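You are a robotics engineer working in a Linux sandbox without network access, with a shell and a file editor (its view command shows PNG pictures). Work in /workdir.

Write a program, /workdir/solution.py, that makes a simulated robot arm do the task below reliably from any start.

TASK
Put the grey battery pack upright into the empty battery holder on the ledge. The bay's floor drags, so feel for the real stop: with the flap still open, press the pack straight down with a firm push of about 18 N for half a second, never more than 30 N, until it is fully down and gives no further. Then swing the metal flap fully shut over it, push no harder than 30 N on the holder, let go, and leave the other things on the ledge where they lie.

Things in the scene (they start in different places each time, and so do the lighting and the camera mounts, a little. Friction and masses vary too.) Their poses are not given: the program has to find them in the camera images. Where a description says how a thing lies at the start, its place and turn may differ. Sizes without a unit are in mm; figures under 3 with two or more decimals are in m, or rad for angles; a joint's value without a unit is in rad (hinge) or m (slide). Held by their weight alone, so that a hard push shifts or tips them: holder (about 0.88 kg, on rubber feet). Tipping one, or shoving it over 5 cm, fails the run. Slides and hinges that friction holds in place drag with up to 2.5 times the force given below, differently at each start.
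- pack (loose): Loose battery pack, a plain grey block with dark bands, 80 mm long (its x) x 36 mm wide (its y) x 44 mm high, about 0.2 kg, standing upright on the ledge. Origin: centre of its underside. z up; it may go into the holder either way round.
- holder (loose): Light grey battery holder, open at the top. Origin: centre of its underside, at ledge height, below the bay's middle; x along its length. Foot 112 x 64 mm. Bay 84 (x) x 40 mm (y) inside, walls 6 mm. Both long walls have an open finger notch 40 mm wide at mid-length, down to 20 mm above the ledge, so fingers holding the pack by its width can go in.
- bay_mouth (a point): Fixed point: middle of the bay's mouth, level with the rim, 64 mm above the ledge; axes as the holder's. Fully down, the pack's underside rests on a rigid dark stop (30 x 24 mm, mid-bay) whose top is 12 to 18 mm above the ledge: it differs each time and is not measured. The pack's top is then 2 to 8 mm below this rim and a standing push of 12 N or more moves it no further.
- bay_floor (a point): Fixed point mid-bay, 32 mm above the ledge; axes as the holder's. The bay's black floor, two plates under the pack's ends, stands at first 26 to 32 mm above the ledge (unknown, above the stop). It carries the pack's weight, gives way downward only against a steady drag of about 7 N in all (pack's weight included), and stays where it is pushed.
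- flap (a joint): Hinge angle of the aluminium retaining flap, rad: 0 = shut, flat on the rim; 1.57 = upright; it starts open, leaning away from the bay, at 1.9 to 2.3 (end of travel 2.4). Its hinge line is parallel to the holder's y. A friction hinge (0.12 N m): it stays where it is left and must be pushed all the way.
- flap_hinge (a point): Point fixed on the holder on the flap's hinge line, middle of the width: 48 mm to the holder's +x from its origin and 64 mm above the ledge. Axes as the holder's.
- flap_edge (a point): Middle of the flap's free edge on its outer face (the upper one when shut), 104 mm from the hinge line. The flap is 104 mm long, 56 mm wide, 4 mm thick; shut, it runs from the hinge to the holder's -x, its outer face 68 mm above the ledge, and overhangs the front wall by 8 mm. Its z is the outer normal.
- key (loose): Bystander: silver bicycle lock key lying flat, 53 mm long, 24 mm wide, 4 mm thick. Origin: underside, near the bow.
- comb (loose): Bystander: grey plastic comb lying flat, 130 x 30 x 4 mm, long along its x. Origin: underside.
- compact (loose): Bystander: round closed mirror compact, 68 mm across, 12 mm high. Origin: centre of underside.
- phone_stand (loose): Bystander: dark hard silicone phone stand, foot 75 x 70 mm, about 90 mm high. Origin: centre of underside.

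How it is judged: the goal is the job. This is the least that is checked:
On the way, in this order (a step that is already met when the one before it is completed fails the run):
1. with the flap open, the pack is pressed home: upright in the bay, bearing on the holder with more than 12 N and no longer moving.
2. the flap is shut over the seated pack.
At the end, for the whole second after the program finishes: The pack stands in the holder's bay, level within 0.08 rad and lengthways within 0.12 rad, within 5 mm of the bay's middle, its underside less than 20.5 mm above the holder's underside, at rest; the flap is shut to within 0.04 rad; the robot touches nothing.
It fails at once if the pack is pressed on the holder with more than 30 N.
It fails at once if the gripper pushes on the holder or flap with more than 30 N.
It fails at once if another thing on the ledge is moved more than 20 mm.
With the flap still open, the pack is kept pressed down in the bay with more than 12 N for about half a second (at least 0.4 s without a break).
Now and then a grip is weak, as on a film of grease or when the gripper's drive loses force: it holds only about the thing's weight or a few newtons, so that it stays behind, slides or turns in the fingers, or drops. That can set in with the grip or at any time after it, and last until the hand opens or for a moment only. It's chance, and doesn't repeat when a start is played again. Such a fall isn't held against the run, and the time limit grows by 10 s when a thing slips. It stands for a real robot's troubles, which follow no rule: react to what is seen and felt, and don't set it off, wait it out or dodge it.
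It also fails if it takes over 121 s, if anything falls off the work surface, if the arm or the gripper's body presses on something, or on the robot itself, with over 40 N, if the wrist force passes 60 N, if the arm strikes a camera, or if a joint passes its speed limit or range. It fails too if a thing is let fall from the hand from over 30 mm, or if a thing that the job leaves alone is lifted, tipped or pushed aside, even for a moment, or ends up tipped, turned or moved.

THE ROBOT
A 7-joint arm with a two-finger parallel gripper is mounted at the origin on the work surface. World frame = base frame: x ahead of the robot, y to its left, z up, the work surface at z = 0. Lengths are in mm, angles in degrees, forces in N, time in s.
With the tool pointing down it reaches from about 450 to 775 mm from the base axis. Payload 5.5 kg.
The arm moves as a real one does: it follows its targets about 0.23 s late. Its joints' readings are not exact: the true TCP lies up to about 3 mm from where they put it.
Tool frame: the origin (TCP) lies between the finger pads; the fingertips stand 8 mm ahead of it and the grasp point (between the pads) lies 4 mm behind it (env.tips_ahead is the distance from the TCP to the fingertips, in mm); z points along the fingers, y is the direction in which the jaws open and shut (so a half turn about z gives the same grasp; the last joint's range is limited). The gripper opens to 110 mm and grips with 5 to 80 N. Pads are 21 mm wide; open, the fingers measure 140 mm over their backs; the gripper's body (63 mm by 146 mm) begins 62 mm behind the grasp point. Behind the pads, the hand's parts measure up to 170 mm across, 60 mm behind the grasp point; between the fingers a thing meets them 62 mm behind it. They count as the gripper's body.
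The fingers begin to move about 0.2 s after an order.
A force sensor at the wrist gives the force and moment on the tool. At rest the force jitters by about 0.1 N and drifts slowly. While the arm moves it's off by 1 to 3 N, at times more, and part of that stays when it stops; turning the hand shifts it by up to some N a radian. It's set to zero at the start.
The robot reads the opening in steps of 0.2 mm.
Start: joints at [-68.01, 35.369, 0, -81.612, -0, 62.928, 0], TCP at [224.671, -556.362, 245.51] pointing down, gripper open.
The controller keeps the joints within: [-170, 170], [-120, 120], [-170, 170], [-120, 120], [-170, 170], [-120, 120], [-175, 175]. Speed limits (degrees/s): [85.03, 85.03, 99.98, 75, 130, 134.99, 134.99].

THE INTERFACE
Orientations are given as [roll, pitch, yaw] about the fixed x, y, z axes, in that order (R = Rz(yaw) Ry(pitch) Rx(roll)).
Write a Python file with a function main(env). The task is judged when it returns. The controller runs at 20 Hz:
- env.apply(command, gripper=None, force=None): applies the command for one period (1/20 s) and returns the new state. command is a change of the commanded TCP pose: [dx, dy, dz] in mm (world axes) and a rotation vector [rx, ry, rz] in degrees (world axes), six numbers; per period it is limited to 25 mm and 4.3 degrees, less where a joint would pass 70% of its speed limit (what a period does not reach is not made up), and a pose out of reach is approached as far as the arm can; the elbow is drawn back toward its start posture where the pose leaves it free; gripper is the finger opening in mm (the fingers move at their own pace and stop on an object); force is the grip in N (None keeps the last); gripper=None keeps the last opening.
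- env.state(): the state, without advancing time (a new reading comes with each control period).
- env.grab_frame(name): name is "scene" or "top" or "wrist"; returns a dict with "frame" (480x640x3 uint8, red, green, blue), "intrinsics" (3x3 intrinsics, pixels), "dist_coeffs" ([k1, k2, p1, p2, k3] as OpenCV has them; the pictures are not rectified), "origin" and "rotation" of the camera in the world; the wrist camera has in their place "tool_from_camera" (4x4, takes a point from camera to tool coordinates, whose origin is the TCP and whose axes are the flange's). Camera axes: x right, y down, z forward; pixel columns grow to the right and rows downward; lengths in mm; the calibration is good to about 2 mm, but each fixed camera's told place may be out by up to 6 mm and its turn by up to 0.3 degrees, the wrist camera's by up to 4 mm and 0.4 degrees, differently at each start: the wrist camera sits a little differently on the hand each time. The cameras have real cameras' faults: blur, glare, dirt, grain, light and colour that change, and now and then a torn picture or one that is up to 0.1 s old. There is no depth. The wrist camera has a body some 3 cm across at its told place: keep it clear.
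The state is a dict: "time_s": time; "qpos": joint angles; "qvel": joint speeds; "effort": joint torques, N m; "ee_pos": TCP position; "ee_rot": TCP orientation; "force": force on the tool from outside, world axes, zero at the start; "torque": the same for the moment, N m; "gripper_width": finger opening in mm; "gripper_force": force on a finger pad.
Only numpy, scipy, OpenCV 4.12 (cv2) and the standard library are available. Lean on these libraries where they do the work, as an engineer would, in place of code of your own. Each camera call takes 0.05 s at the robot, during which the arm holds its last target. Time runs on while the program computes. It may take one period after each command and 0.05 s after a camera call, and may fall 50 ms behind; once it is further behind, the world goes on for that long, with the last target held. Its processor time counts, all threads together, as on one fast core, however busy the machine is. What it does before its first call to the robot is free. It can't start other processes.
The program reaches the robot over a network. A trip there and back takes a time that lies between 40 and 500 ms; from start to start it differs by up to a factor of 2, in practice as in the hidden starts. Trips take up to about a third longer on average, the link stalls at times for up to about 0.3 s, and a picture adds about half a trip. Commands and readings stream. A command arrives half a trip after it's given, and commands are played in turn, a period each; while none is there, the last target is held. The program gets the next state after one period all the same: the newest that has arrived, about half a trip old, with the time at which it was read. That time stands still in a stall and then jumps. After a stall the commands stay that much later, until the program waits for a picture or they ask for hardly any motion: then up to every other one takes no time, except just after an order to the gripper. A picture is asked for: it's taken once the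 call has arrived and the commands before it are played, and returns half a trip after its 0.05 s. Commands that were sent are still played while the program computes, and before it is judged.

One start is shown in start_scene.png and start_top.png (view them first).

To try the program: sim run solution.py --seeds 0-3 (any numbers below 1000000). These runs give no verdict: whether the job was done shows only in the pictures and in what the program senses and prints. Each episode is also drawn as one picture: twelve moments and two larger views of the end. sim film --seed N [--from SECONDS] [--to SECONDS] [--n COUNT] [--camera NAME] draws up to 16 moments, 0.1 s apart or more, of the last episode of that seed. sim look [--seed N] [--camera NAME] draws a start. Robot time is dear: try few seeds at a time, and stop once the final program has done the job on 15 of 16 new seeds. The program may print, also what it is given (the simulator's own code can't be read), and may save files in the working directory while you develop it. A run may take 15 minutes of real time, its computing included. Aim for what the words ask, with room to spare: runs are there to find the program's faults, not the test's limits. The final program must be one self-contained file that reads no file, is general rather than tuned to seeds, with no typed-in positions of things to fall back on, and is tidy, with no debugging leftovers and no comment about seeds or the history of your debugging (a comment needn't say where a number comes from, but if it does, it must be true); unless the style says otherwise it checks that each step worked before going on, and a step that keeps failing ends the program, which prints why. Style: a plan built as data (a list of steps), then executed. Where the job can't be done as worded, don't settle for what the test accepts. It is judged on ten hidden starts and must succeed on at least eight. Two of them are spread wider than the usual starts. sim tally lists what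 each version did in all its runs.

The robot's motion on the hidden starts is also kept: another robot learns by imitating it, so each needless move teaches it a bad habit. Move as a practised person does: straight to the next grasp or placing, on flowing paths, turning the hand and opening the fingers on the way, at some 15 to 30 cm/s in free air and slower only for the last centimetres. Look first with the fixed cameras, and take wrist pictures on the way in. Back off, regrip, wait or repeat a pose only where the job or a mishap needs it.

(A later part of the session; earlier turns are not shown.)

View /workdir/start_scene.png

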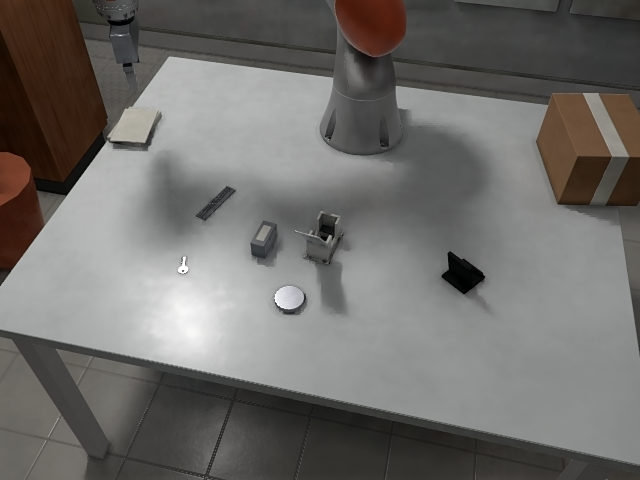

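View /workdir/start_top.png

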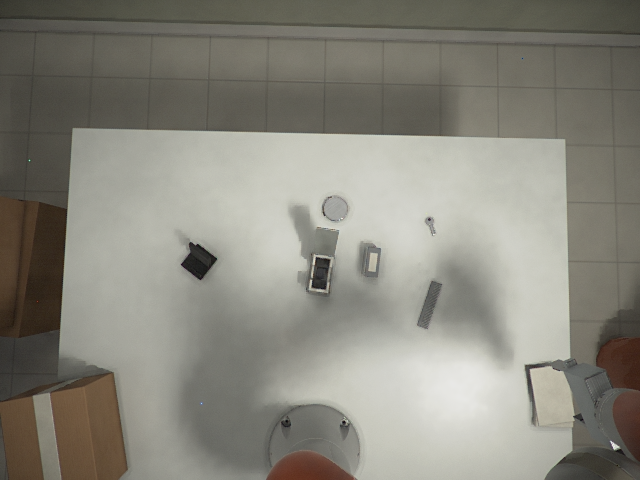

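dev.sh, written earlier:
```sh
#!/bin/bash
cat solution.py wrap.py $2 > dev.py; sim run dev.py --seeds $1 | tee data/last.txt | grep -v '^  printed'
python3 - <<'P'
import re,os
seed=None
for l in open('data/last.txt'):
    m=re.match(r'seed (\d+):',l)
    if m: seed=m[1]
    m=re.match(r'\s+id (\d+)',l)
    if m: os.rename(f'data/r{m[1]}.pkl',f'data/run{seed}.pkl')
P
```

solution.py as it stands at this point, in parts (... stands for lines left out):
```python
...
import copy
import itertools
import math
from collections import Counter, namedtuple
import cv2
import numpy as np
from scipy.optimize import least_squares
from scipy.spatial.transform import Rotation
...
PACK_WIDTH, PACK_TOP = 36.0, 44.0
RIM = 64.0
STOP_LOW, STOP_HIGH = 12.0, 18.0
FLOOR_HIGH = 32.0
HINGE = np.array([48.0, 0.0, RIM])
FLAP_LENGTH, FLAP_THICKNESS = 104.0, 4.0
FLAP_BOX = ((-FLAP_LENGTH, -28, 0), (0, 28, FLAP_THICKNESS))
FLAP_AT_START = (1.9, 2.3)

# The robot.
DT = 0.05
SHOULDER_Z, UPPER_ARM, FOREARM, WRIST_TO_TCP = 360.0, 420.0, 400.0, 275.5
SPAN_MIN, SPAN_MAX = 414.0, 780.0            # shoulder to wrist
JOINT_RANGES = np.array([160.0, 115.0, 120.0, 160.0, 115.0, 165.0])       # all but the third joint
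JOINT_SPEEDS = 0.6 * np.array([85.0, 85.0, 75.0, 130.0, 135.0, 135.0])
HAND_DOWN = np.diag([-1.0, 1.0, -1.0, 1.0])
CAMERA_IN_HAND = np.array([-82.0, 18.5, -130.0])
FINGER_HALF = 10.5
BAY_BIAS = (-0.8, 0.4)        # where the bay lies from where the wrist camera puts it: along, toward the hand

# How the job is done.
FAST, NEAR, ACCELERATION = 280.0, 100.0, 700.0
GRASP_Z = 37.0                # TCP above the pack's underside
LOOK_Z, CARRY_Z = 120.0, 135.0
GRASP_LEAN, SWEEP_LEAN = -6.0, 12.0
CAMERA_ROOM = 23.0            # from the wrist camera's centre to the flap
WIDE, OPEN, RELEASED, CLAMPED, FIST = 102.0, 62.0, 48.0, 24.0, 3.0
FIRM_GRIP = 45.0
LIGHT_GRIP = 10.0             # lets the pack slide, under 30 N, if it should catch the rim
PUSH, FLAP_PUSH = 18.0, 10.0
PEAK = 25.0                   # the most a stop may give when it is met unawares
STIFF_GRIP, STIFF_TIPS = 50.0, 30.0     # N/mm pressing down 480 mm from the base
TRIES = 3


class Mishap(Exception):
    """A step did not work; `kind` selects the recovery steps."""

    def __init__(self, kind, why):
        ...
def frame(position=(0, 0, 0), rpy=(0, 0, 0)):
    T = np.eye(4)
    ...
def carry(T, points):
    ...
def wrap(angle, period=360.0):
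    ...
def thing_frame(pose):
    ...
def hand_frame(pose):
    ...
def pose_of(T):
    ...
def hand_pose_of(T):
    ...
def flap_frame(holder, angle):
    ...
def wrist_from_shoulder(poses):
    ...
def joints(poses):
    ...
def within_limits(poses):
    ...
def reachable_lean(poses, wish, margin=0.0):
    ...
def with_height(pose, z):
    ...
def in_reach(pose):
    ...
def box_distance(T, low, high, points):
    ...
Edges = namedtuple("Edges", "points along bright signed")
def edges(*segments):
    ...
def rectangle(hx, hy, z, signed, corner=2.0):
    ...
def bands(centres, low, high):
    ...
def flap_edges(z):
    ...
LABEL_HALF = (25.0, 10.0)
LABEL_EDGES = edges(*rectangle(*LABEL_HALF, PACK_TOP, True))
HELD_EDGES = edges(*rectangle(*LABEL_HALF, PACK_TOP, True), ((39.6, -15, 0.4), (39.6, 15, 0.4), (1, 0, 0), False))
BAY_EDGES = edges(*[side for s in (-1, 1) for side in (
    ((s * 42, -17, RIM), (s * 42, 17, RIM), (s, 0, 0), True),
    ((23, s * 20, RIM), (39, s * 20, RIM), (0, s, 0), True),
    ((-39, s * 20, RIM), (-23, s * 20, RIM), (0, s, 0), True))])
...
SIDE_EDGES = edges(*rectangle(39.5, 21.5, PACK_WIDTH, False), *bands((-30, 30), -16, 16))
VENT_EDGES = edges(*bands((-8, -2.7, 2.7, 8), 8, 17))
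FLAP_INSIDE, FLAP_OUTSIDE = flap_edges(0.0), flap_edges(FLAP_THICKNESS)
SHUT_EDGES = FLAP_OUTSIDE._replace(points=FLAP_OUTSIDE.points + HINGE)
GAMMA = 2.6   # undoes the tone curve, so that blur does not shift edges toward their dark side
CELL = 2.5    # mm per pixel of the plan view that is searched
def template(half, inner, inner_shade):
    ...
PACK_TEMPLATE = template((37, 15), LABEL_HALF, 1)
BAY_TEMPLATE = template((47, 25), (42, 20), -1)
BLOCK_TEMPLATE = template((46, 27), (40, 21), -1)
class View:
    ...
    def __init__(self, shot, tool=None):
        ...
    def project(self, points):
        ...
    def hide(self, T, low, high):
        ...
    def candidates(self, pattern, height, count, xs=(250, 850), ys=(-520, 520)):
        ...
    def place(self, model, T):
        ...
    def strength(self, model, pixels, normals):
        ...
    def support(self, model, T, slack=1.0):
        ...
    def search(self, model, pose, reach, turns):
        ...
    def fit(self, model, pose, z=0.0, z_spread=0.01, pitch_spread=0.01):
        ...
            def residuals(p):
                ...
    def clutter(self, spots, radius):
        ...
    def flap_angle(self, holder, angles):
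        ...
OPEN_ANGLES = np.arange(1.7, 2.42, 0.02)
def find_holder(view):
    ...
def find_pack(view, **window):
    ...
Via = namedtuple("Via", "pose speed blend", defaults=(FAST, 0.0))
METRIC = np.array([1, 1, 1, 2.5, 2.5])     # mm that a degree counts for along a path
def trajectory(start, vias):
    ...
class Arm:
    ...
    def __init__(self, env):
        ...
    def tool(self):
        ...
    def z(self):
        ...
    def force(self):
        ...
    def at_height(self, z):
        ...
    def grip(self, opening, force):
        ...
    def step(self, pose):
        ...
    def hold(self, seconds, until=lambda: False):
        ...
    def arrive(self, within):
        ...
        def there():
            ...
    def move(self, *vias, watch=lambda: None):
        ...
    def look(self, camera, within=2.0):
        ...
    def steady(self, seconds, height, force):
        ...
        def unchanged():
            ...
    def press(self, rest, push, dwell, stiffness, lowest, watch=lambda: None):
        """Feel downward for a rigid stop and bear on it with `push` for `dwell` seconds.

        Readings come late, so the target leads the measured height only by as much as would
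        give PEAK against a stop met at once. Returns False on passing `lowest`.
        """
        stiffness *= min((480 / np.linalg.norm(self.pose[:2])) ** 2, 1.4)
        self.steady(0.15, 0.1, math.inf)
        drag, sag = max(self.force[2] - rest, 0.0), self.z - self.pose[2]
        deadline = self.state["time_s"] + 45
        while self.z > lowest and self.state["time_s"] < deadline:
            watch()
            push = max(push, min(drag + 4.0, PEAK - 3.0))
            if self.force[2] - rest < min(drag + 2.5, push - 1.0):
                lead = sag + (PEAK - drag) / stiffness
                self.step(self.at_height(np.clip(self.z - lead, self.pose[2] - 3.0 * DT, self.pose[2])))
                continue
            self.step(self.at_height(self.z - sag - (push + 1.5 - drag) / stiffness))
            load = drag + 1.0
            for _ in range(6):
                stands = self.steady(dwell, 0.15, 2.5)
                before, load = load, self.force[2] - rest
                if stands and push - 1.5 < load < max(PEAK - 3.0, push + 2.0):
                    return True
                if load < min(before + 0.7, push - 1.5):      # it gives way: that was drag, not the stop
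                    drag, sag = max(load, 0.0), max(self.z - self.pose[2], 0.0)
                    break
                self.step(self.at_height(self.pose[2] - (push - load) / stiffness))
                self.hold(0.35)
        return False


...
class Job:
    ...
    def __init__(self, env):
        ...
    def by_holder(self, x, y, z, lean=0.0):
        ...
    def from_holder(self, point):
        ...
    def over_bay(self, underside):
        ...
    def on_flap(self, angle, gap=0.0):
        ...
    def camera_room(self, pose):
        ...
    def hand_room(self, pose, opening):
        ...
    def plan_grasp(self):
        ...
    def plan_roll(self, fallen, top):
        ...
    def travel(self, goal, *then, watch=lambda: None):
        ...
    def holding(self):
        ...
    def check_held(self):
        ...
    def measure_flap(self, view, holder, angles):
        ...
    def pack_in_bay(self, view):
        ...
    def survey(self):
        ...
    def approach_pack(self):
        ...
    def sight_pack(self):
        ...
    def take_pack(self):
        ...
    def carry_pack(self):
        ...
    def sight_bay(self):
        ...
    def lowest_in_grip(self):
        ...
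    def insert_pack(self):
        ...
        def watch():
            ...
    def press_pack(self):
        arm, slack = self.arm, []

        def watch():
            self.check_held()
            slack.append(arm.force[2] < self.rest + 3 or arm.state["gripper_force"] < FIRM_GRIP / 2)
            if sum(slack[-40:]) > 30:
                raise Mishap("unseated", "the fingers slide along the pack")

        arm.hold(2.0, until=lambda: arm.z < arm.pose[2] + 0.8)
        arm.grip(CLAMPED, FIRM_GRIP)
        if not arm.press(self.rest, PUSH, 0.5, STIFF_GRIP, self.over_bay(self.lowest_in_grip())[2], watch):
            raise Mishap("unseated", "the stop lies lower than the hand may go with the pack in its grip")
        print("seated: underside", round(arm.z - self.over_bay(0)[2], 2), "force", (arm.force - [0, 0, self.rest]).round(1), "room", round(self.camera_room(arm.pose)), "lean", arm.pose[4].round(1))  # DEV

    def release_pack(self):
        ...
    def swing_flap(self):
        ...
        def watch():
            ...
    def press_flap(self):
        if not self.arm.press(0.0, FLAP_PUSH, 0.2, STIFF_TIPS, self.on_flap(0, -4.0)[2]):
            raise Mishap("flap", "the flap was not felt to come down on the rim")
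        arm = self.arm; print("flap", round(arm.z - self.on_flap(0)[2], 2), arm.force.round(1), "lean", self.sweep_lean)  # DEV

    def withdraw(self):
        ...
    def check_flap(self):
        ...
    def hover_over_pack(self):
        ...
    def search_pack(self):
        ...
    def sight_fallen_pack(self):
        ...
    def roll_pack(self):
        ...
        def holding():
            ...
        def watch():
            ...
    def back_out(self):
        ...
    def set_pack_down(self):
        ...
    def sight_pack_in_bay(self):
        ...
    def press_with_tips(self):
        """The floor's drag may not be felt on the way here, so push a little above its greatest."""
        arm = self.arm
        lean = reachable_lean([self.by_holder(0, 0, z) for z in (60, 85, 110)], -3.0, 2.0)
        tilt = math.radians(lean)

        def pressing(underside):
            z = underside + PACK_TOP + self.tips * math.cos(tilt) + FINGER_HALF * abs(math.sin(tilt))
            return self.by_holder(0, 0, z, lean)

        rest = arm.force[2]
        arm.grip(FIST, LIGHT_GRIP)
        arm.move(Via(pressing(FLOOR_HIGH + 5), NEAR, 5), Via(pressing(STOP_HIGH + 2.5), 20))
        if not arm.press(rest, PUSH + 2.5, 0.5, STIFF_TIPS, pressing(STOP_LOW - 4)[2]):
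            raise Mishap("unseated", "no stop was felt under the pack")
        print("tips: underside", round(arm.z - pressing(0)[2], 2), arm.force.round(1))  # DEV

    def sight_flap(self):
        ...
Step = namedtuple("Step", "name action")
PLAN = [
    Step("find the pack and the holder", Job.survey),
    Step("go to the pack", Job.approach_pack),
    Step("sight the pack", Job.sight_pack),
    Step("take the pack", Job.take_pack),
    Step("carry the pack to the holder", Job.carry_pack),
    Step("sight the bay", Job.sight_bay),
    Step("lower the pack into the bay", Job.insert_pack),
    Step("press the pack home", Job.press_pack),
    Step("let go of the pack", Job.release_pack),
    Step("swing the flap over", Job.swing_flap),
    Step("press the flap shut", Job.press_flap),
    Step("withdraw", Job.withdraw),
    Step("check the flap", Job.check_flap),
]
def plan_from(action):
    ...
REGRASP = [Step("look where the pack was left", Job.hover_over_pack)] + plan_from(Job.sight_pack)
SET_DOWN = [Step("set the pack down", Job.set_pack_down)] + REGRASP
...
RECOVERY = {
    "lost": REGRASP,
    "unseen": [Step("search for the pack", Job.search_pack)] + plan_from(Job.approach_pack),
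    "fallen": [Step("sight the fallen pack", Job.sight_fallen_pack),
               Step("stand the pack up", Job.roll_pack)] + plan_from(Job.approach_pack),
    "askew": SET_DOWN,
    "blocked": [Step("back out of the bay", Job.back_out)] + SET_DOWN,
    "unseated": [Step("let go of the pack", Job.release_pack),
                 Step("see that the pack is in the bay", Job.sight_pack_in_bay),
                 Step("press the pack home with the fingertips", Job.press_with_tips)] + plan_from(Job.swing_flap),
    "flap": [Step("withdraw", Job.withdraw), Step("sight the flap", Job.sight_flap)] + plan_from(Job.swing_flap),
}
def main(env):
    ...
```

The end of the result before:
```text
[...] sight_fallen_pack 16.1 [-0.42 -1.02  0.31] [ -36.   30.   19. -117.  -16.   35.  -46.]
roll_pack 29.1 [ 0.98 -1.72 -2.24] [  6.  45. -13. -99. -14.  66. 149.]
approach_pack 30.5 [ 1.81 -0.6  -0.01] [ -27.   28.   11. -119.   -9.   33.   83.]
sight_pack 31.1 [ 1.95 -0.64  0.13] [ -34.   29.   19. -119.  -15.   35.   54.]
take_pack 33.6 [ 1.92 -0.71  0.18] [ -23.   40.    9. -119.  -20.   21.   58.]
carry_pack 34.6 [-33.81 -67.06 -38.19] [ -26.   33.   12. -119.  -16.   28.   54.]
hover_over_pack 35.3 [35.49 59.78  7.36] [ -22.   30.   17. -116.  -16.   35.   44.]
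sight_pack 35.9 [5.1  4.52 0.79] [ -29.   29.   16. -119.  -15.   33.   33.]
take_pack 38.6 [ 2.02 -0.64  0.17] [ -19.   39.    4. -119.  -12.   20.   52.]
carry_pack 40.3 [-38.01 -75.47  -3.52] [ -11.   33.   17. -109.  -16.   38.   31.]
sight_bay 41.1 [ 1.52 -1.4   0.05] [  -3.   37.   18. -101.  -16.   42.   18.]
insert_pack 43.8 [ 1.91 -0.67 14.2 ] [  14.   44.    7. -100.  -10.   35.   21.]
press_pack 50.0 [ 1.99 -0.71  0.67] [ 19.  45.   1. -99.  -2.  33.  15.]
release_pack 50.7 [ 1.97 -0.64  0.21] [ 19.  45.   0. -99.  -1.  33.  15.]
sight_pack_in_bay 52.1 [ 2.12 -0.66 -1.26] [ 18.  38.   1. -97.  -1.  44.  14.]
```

```bash
cd /workdir && python3 - <<'P'
s=open('solution.py').read()
s=s.replace("""                if stands and push - 1.5 < load < max(PEAK - 3.0, push + 2.0):
                    return True
                if load < min(before + 0.7, push - 1.5):      # it gives way: that was drag, not the stop
                    drag, sag = max(load, 0.0), max(self.z - self.pose[2], 0.0)
                    break
                self.step(self.at_height(self.pose[2] - (push - load) / stiffness))
                self.hold(0.35)
""","""                if stands and load > push - 1.5:
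                    return True
                if load < min(before + 0.7, push - 1.5):      # it gives way: that was drag, not the stop
                    drag, sag = max(load, 0.0), self.z - self.pose[2]
                    break
                self.step(self.at_height(self.pose[2] - (push - load) / stiffness))
                self.hold(0.35)
""")
s=s.replace("STIFF_GRIP, STIFF_TIPS = 50.0, 30.0     # N/mm pressing down 480 mm from the base","STIFF_GRIP, STIFF_TIPS, STIFF_FLAP = 50.0, 42.0, 30.0     # N/mm pressing down 480 mm from the base")
s=s.replace("self.arm.press(0.0, FLAP_PUSH, 0.2, STIFF_TIPS,","self.arm.press(0.0, FLAP_PUSH, 0.2, STIFF_FLAP,")
s=s.replace("""        arm.grip(CLAMPED, FIRM_GRIP)
        if not arm.press(""","""        arm.grip(CLAMPED, FIRM_GRIP)
        print("lowest", self.lowest_in_grip(), self.over_bay(0).round(1), self.flap)  # DEV
        if not arm.press(""")
open('solution.py','w').write(s)
P
python3 t13.py; python3 t14.py; sed -i 's/>75/>100/' f_drop2.py; ./dev.sh 37 f_drop2.py | grep -v -e drawn -e ^....id; ./dev.sh 23 | grep -v -e drawn -e ^....id
```

```text
7 ok 1.0 home 1.0 peak 25.4 final 19.5 t 8.9 16.0 held 0.8
15 ok 1.0 home 1.0 peak 28.4 final 21.2 t 14.7 25.5 held 0.85
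17.5 ok 1.0 home 1.0 peak 26.7 final 23.4 t 18.4 41.0 held 0.85
7 ok 1.0 home 1.0 peak 24.7 final 19.8 t 9.7 15.3 held 0.95
15 ok 1.0 home 1.0 peak 23.0 final 20.9 t 12.4 20.2 held 0.85
17.5 ok 1.0 home 1.0 peak 24.5 final 22.3 t 17.1 27.9 held 0.9
seed 37: ran (70.86 s, 1.31 s of it while the program computed)
  peaks (forces smoothed over 0.04 s; joint_speed as a share of its limit): {'wrist_N': 24.1, 'joint_speed': 0.59}
    Mishap in 'carry the pack to the holder': the pack has left the fingers.
    Mishap in 'sight the pack': the wrist camera does not show the pack standing upright.
    Mishap in 'search for the pack': the pack has fallen over.
    side [ 397.5 -147.5    0.   -50.     0. ] [ 393.  -122.3   -0.   -55.6    0. ] 0.8991829412283984 [0.027539487658892046, 0.9053119573612343]
    pack [-1.04, 2.12, -1.45, 0.02, 0.09] 1.0 holder [512.0, 177.7, -2.7, 5.3, -0.0] [-0.7, 5.1, -2.7, -0.5, -0.0] 1.0 flap [1.91 0.95]
    lowest 16.0 [512.4 175.2  37.    5.3  -2.5] (1.872056346825888, 1.952056346825888)
    Mishap in 'press the pack home': the stop lies lower than the hand may go with the pack in its grip.
    in bay [ 1.9  2.9 17. ] [ 5.5 -0.7] 1.0
    tips: underside 11.24 [-5.  -1.8 23.4]
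    flap -1.08 [ 1.6 -1.8 11.3] lean 12.0
    shut 0.91 0.48
    Done: the pack is pressed home and the flap is shut.
    survey@0.0 approach_pack@0.7 sight_pack@2.4 take_pack@3.6 carry_pack@5.6 hover_over_pack@7.6 sight_pack@8.6 search_pack@9.7 sight_fallen_pack@13.3 roll_pack@17.3 approach_pack@29.3 sight_pack@30.9 take_pack@32.1 carry_pack@34.0 sight_bay@35.8 insert_pack@37.3 press_pack@39.3 release_pack@45.3 sight_pack_in_bay@46.0 press_with_tips@47.9 swing_flap@60.5 press_flap@63.5 withdraw@67.7 check_flap@68.2
    {'take_pack': 10.3, 'roll_pack': 8.0, 'press_pack': 5.8, 'release_pack': 5.2, 'press_with_tips': 24.1, 'swing_flap': 24.0, 'press_flap': 16.5, 'withdraw': 11.4}
1 run
seed 23: ran (32.56 s, 0.55 s of it while the program computed)
  peaks (forces smoothed over 0.04 s; joint_speed as a share of its limit): {'wrist_N': 17.22, 'joint_speed': 0.57}
    pack [2.75, 0.23, 3.66, -0.15, 0.91] 1.0 holder [414.6, 108.8, 3.3, -11.7, -0.0] [-3.0, -1.2, 3.3, -1.5, -0.0] 1.0 flap [1.92 0.95]
    lowest 14.0 [410.8 108.5  36.7 -11.7  -3. ] (1.8800000000000001, 1.9600000000000002)
    seated: underside 14.24 force [-3.6 -1.5 18.6] room 23 lean -3.0
    flap -0.95 [ 0.7 -0.2 11.3] lean 12.0
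    shut 0.98 0.03
    Done: the pack is pressed home and the flap is shut.
    survey@0.0 approach_pack@0.6 sight_pack@3.0 take_pack@3.9 carry_pack@5.7 sight_bay@7.7 insert_pack@9.0 press_pack@11.0 release_pack@22.3 swing_flap@22.8 press_flap@25.8 withdraw@29.7 check_flap@30.3
    {'take_pack': 11.4, 'press_pack': 17.7, 'release_pack': 16.8, 'press_flap': 12.0, 'withdraw': 10.9}
1 run
```

```bash
cd /workdir && sed -i 's/PUSH + 2.5, 0.5, STIFF_TIPS/PUSH + 1.0, 0.5, STIFF_TIPS/' solution.py && python3 t14.py | head -3; cp solution.py solution_dev.py && sed -i '/# DEV$/d' solution.py && python3 - <<'P'
s=open('solution.py').read()
s=s.replace("WIDE, OPEN, RELEASED, CLAMPED, FIST = 102.0, 62.0, 48.0, 24.0, 3.0\n","WIDE, OPEN, RELEASED, CLAMPED, FIST = 102.0, 62.0, 48.0, 24.0, 3.0      # finger openings\n")
s=s.replace("HAND_DOWN = np.diag","HAND_DOWN = np.diag")
s=s.replace("GRASP_Z = 37.0 ","GRASP_Z = 37.0 ")
s=s.replace("FAST, NEAR, ACCELERATION = 280.0, 100.0, 700.0\n","FAST, NEAR, ACCELERATION = 280.0, 100.0, 700.0      # mm/s, mm/s, mm/s^2\n")
open('solution.py','w').write(s)
P
grep -n "print\|DEV\|seed" solution.py; python3 -m pyflakes solution.py 2>&1 | head; sed -n 745,790p solution.py; python3 - <<'P'
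import ast,re
src=open('/workdir/solution.py').read(); t=ast.parse(src)
names=set()
for n in ast.walk(t):
    if isinstance(n,(ast.FunctionDef,ast.ClassDef)): names.add(n.name)
    if isinstance(n,ast.Name) and isinstance(n.ctx,ast.Store): names.add(n.id)
    if isinstance(n,ast.Attribute) and isinstance(n.ctx,ast.Store): names.add(n.attr)
print([n for n in names if len(re.findall(r'\b'+n+r'\b',src))<2])
for f in ast.walk(t):
    if isinstance(f,ast.FunctionDef):
        st={n.id for n in ast.walk(f) if isinstance(n,ast.Name) and isinstance(n.ctx,ast.Store)}
        ld={n.id for n in ast.walk(f) if isinstance(n,ast.Name) and isinstance(n.ctx,ast.Load)}
        if st-ld-{'_'}: print(f.name,st-ld)
P
```

```text
7 ok 1.0 home 1.0 peak 24.7 final 19.8 t 9.7 15.3 held 0.95
15 ok 1.0 home 1.0 peak 23.0 final 20.9 t 12.4 20.2 held 0.85
17.5 ok 1.0 home 1.0 peak 24.5 final 22.3 t 17.1 27.9 held 0.9
1025:                print(f"Giving up, '{step.name}' keeps failing: {mishap}.")
1027:            print(f"Mishap in '{step.name}': {mishap}.")
1029:    print("Done: the pack is pressed home and the flap is shut.")
    def carry_pack(self):
        """Bring the pack beside the holder, where the camera sees both it and the bay."""
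        side = 1 if self.from_holder(self.arm.pose[:3])[1] > 10 else -1
        self.travel(in_reach(self.by_holder(0, 10 + side * 90, CARRY_Z, self.grasp[4])), watch=self.check_held)

    def sight_bay(self):
        """Measure pack and bay in one picture, so that the camera's own errors cancel."""
        for _ in range(2):
            view = self.arm.look("wrist", 1.2)
            self.check_held()
            expected = pose_of(view.tool @ self.held)
            pack = view.search(LABEL_EDGES, expected, 12, [0])
            for model in (LABEL_EDGES, HELD_EDGES):
                pack, seen = view.fit(model, pack, expected[2], 6.0, 6.0)
            if seen > 0.65:
                break
        else:
            raise Mishap("askew", "the pack is not where the fingers took it")
        open_view = copy.deepcopy(view)
        open_view.hide(thing_frame(pack), (-42, -20, 0), (42, 20, PACK_TOP))
        open_view.hide(view.tool, (-13, -36, -70), (13, 36, 10))
        holder, rim = open_view.fit(BAY_EDGES, open_view.search(BAY_EDGES, self.holder, 16, range(-6, 7, 2)), 0.0, 6.0)
        if rim < 0.6:
            raise Mishap("again", "the wrist camera does not show the bay")
        self.measure_flap(open_view, holder, OPEN_ANGLES)

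        slid, turned = pack[2] - expected[2] - holder[2], pack[4] - expected[4]
        if -2.5 < slid < 4.0 and abs(turned) < 1.5:     # it sits as it was taken
            pack = view.fit(HELD_EDGES, np.r_[pack[:4], expected[4]], expected[2] + holder[2], 0.8)[0]
            pack[2] = expected[2] + holder[2]
        # The jaws centre and square the pack, and the holder stands on the ledge: what the
        # picture says otherwise is the camera's error.
        across = view.tool[:3, 1]
        error = np.r_[across[:2] * (across @ (pack - expected)[:3]), holder[2], wrap(pack[3] - expected[3]), 0]
        self.held = np.linalg.inv(view.tool) @ thing_frame(pack - error)
        self.holder = holder - error
        side = np.sign(self.from_holder(self.arm.pose[:3])[1])
        self.holder[:3] = carry(thing_frame(self.holder), (BAY_BIAS[0], side * BAY_BIAS[1], 0))

        lean = self.over_bay(0)[4]
        strain = abs(reachable_lean([self.over_bay(z) for z in (15, 45, 75)], lean, -2.0) - lean)
        if slid < -8 or abs(turned) > 6 or strain > 1 or self.camera_room(self.over_bay(26)) < CAMERA_ROOM - 4:
            raise Mishap("askew", "the pack has slid or turned in the fingers")

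    def lowest_in_grip(self):
        """How low the pack's underside may go before the camera nears the flap."""
['main']
```

```bash
cd /workdir && md5sum solution.py && sim run solution.py --seeds 100-103
```

```text
0015dc3319d614c29aa506e5375ed0b6  solution.py
seed 100: ran (31.03 s, 0.67 s of it while the program computed)
  peaks (forces smoothed over 0.04 s; joint_speed as a share of its limit): {'wrist_N': 16.83, 'joint_speed': 0.59}
  printed:
    Done: the pack is pressed home and the flap is shut.
seed 101: ran (29.0 s, 0.82 s of it while the program computed)
  peaks (forces smoothed over 0.04 s; joint_speed as a share of its limit): {'wrist_N': 19.18, 'joint_speed': 0.59}
  printed:
    Done: the pack is pressed home and the flap is shut.
seed 102: ran (32.99 s, 0.54 s of it while the program computed)
  peaks (forces smoothed over 0.04 s; joint_speed as a share of its limit): {'wrist_N': 18.69, 'joint_speed': 0.6}
  printed:
    Done: the pack is pressed home and the flap is shut.
seed 103: ran (35.01 s, 0.59 s of it while the program computed)
  peaks (forces smoothed over 0.04 s; joint_speed as a share of its limit): {'wrist_N': 20.9, 'joint_speed': 0.6}
  printed:
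    Done: the pack is pressed home and the flap is shut.
seed 100 drawn, picture: /workdir/pics/film_76_100.png
seed 101 drawn, picture: /workdir/pics/film_76_101.png
seed 102 drawn, picture: /workdir/pics/film_76_102.png
seed 103 drawn, picture: /workdir/pics/film_76_103.png
4 run
```

View /workdir/pics/film_76_100.png

View /workdir/pics/film_76_103.png

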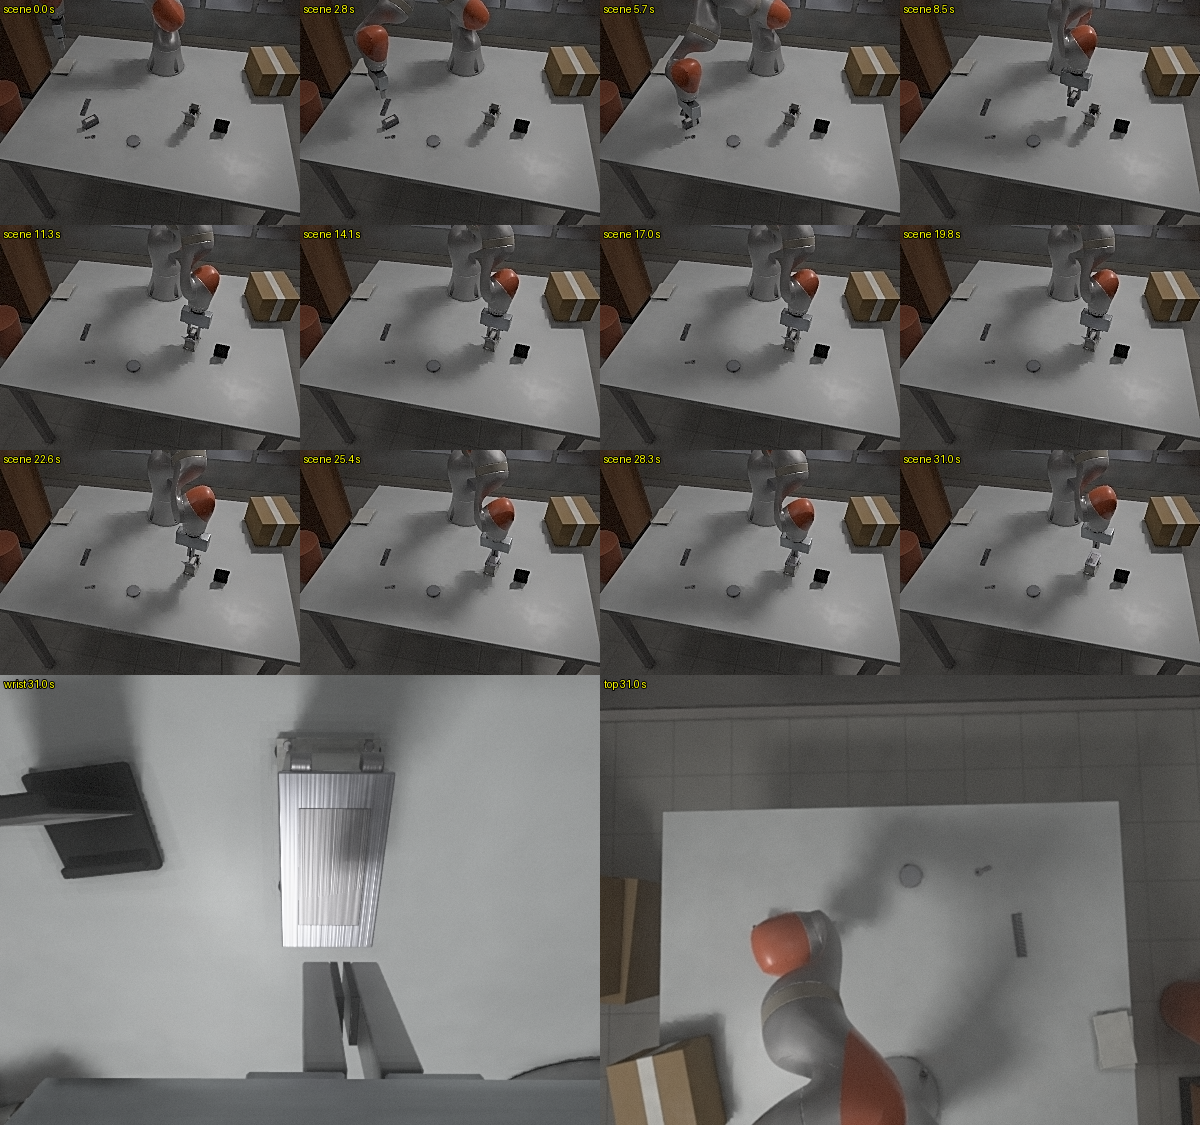

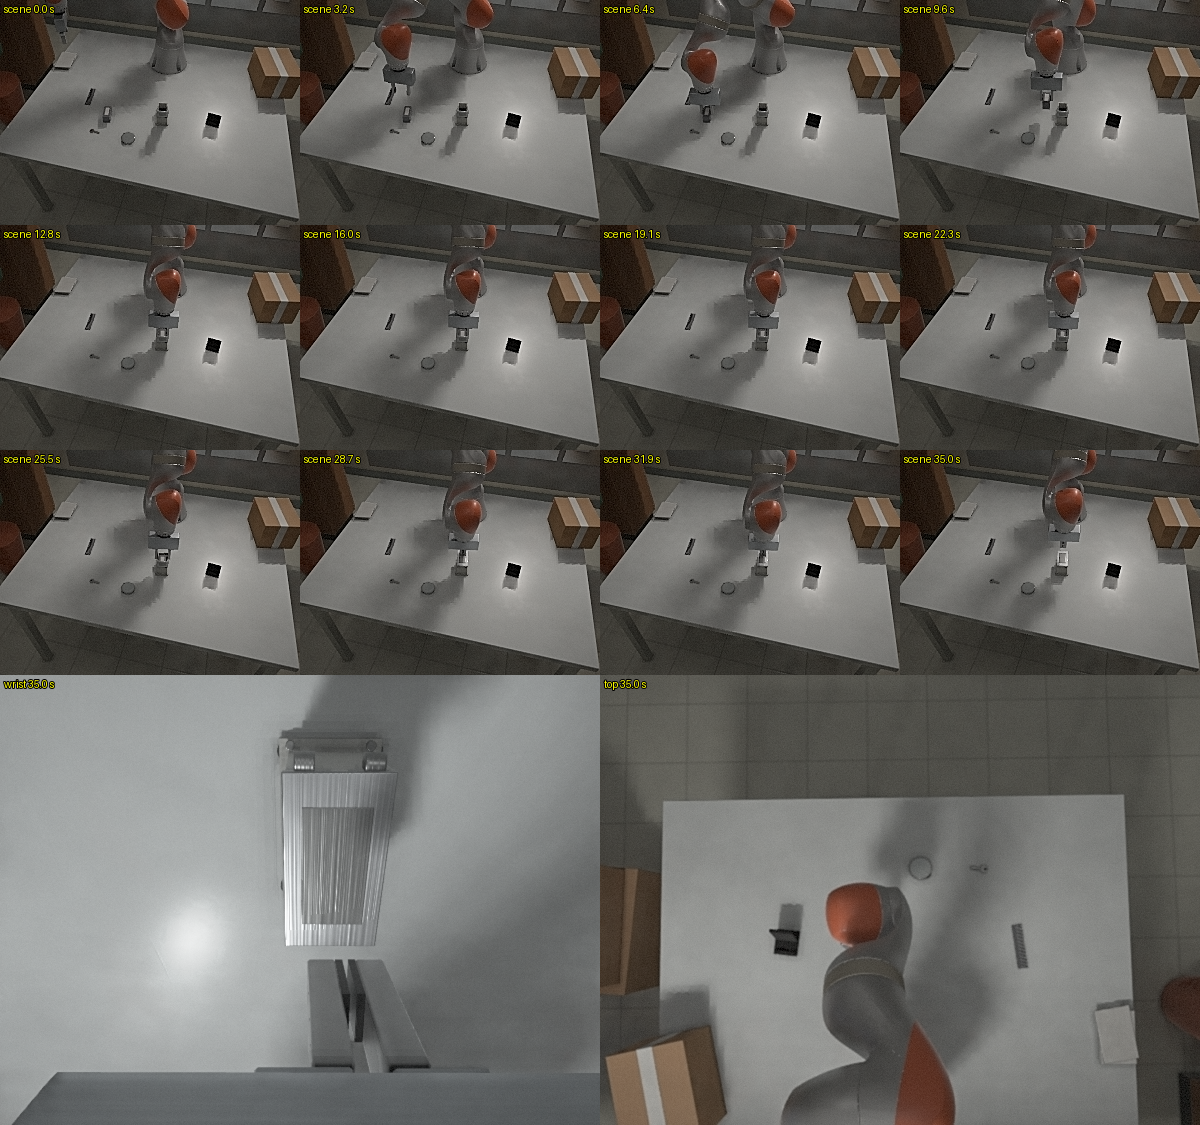

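```bash
cd /workdir && sim run solution.py --seeds 104-109
```

```text
seed 104: ran (23.73 s, 1.12 s of it while the program computed)
  peaks (forces smoothed over 0.04 s; joint_speed as a share of its limit): {'wrist_N': 1.97, 'joint_speed': 0.37}
  printed:
    Mishap in 'sight the pack': the wrist camera does not show the pack standing upright.
    Mishap in 'sight the pack': the wrist camera does not show the pack standing upright.
    Mishap in 'sight the pack': the wrist camera does not show the pack standing upright.
    Giving up, 'sight the pack' keeps failing: the wrist camera does not show the pack standing upright.
seed 105: ran (36.88 s, 0.38 s of it while the program computed)
  peaks (forces smoothed over 0.04 s; joint_speed as a share of its limit): {'wrist_N': 19.92, 'joint_speed': 0.59}
  printed:
    Mishap in 'carry the pack to the holder': the pack has left the fingers.
    Done: the pack is pressed home and the flap is shut.
seed 106: ran (27.86 s, 0.33 s of it while the program computed)
  peaks (forces smoothed over 0.04 s; joint_speed as a share of its limit): {'wrist_N': 16.54, 'joint_speed': 0.59}
  printed:
    Done: the pack is pressed home and the flap is shut.
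seed 107: ran (32.82 s, 0.26 s of it while the program computed)
  peaks (forces smoothed over 0.04 s; joint_speed as a share of its limit): {'wrist_N': 16.7, 'joint_speed': 0.59}
  printed:
    Done: the pack is pressed home and the flap is shut.
seed 108: ran (26.16 s, 0.38 s of it while the program computed)
  peaks (forces smoothed over 0.04 s; joint_speed as a share of its limit): {'wrist_N': 19.05, 'joint_speed': 0.59}
  printed:
    Done: the pack is pressed home and the flap is shut.
seed 109: ran (27.76 s, 0.41 s of it while the program computed)
  peaks (forces smoothed over 0.04 s; joint_speed as a share of its limit): {'wrist_N': 19.41, 'joint_speed': 0.58}
  printed:
    Done: the pack is pressed home and the flap is shut.
seed 104 drawn, picture: /workdir/pics/film_82_104.png
seed 105 drawn, picture: /workdir/pics/film_82_105.png
seed 106 drawn, picture: /workdir/pics/film_82_106.png
seed 107 drawn, picture: /workdir/pics/film_82_107.png
seed 108 drawn, picture: /workdir/pics/film_82_108.png
seed 109 drawn, picture: /workdir/pics/film_82_109.png
6 run
```

View /workdir/pics/film_82_104.png

```bash
cd /workdir && cat > f_early.py <<'P'
def _fault(s,g,f):
    if s.e.state()["time_s"]>9: raise RuntimeError("stop")
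    return g,f
P
./dev.sh 104 f_early.py | grep -v -e drawn -e ^....id | tail -5; python3 - <<'P'
import pickle,numpy as np,cv2
from solution import *
np.set_printoptions(suppress=True,precision=2)
P=pickle.load(open('data/run104.pkl','rb'))
ims=[]
for nm,cam,f,st,j in P['pics']:
    print(nm,cam,j.get('pack'),j.get('holder'))
    v=View(f,frame(st['ee_pos'],st['ee_rot']) if cam=='wrist' else None)
    w={} if cam!='wrist' else dict(xs=(j['pack'][0]-140,j['pack'][0]+140),ys=(j['pack'][1]-140,j['pack'][1]+140))
    for m,p in v.candidates(PACK_TEMPLATE,PACK_TOP,4,**w):
        q,s=v.fit(LABEL_EDGES,v.search(LABEL_EDGES,p,5,range(-8,9,2))); print('  ',round(m,2),p,q,round(s,2))
    ims.append(f['frame'][...,::-1])
cv2.imwrite('v.png',np.hstack(ims[:2]))
P
```

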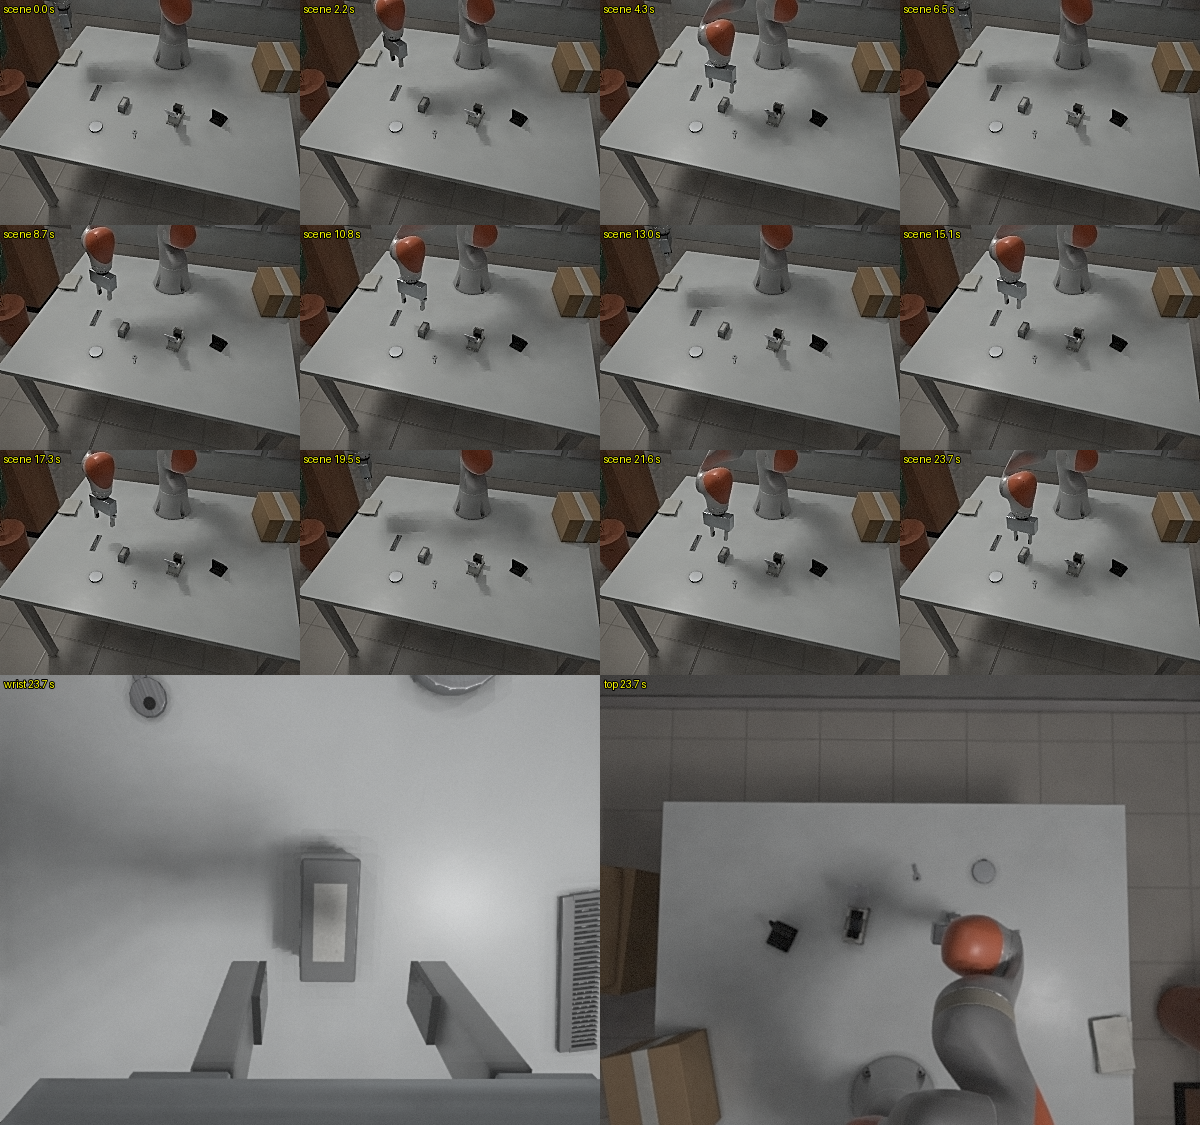

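```text
    RuntimeError: stop
    
    survey@0.0 approach_pack@0.6 sight_pack@2.9 search_pack@3.7 approach_pack@6.7 sight_pack@9.0
    {}
1 run
survey top None None
   0.94 [ 490.  -167.5    0.     0.     0. ] [ 488.94 -167.28   -0.     -5.78    0.  ] 1.0
   0.74 [502.5 197.5   0.  -30.    0. ] [502.1  190.43  -0.    -6.92   0.  ] 0.17
   0.68 [ 545.  -312.5    0.    40.     0. ] [ 542.49 -311.96   -0.     43.39   -0.  ] 0.04
   0.65 [735.  -22.5   0.  -40.    0. ] [734.24 -19.06  -0.   -47.82  -0.  ] 0.06
sight_pack wrist [ 488.94 -167.28   -0.     -5.78    0.  ] [495.55 113.9   -0.   -10.52   0.  ]
   0.77 [ 508.94 -249.78    0.    -90.      0.  ] [ 509.6  -254.95    0.    -82.77   -0.  ] 0.11
   0.62 [443.94 -64.78   0.   -30.     0.  ] [438.84 -73.08   0.   -27.69   0.  ] 0.39
   0.59 [ 388.94 -212.28    0.    -90.      0.  ] [ 388.31 -213.76    0.    -95.4    -0.  ] 0.47
   0.56 [ 616.44 -284.78    0.     80.      0.  ] [ 608.93 -290.      0.     85.54    0.  ] 0.06
search_pack top [ 488.94 -167.28   -0.     -5.78    0.  ] [495.55 113.9   -0.   -10.52   0.  ]
   0.94 [ 490.  -167.5    0.     0.     0. ] [ 488.95 -167.3    -0.     -5.77    0.  ] 1.0
   0.73 [502.5 197.5   0.  -30.    0. ] [505.42 190.29   0.    -7.77   0.  ] 0.16
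   0.7 [657.5  80.    0.  -40.    0. ] [657.14  82.16  -0.   -35.65   0.  ] 0.06
   0.67 [452.5 467.5   0.   10.    0. ] [450.21 466.18   0.     0.01   0.  ] 0.08
```

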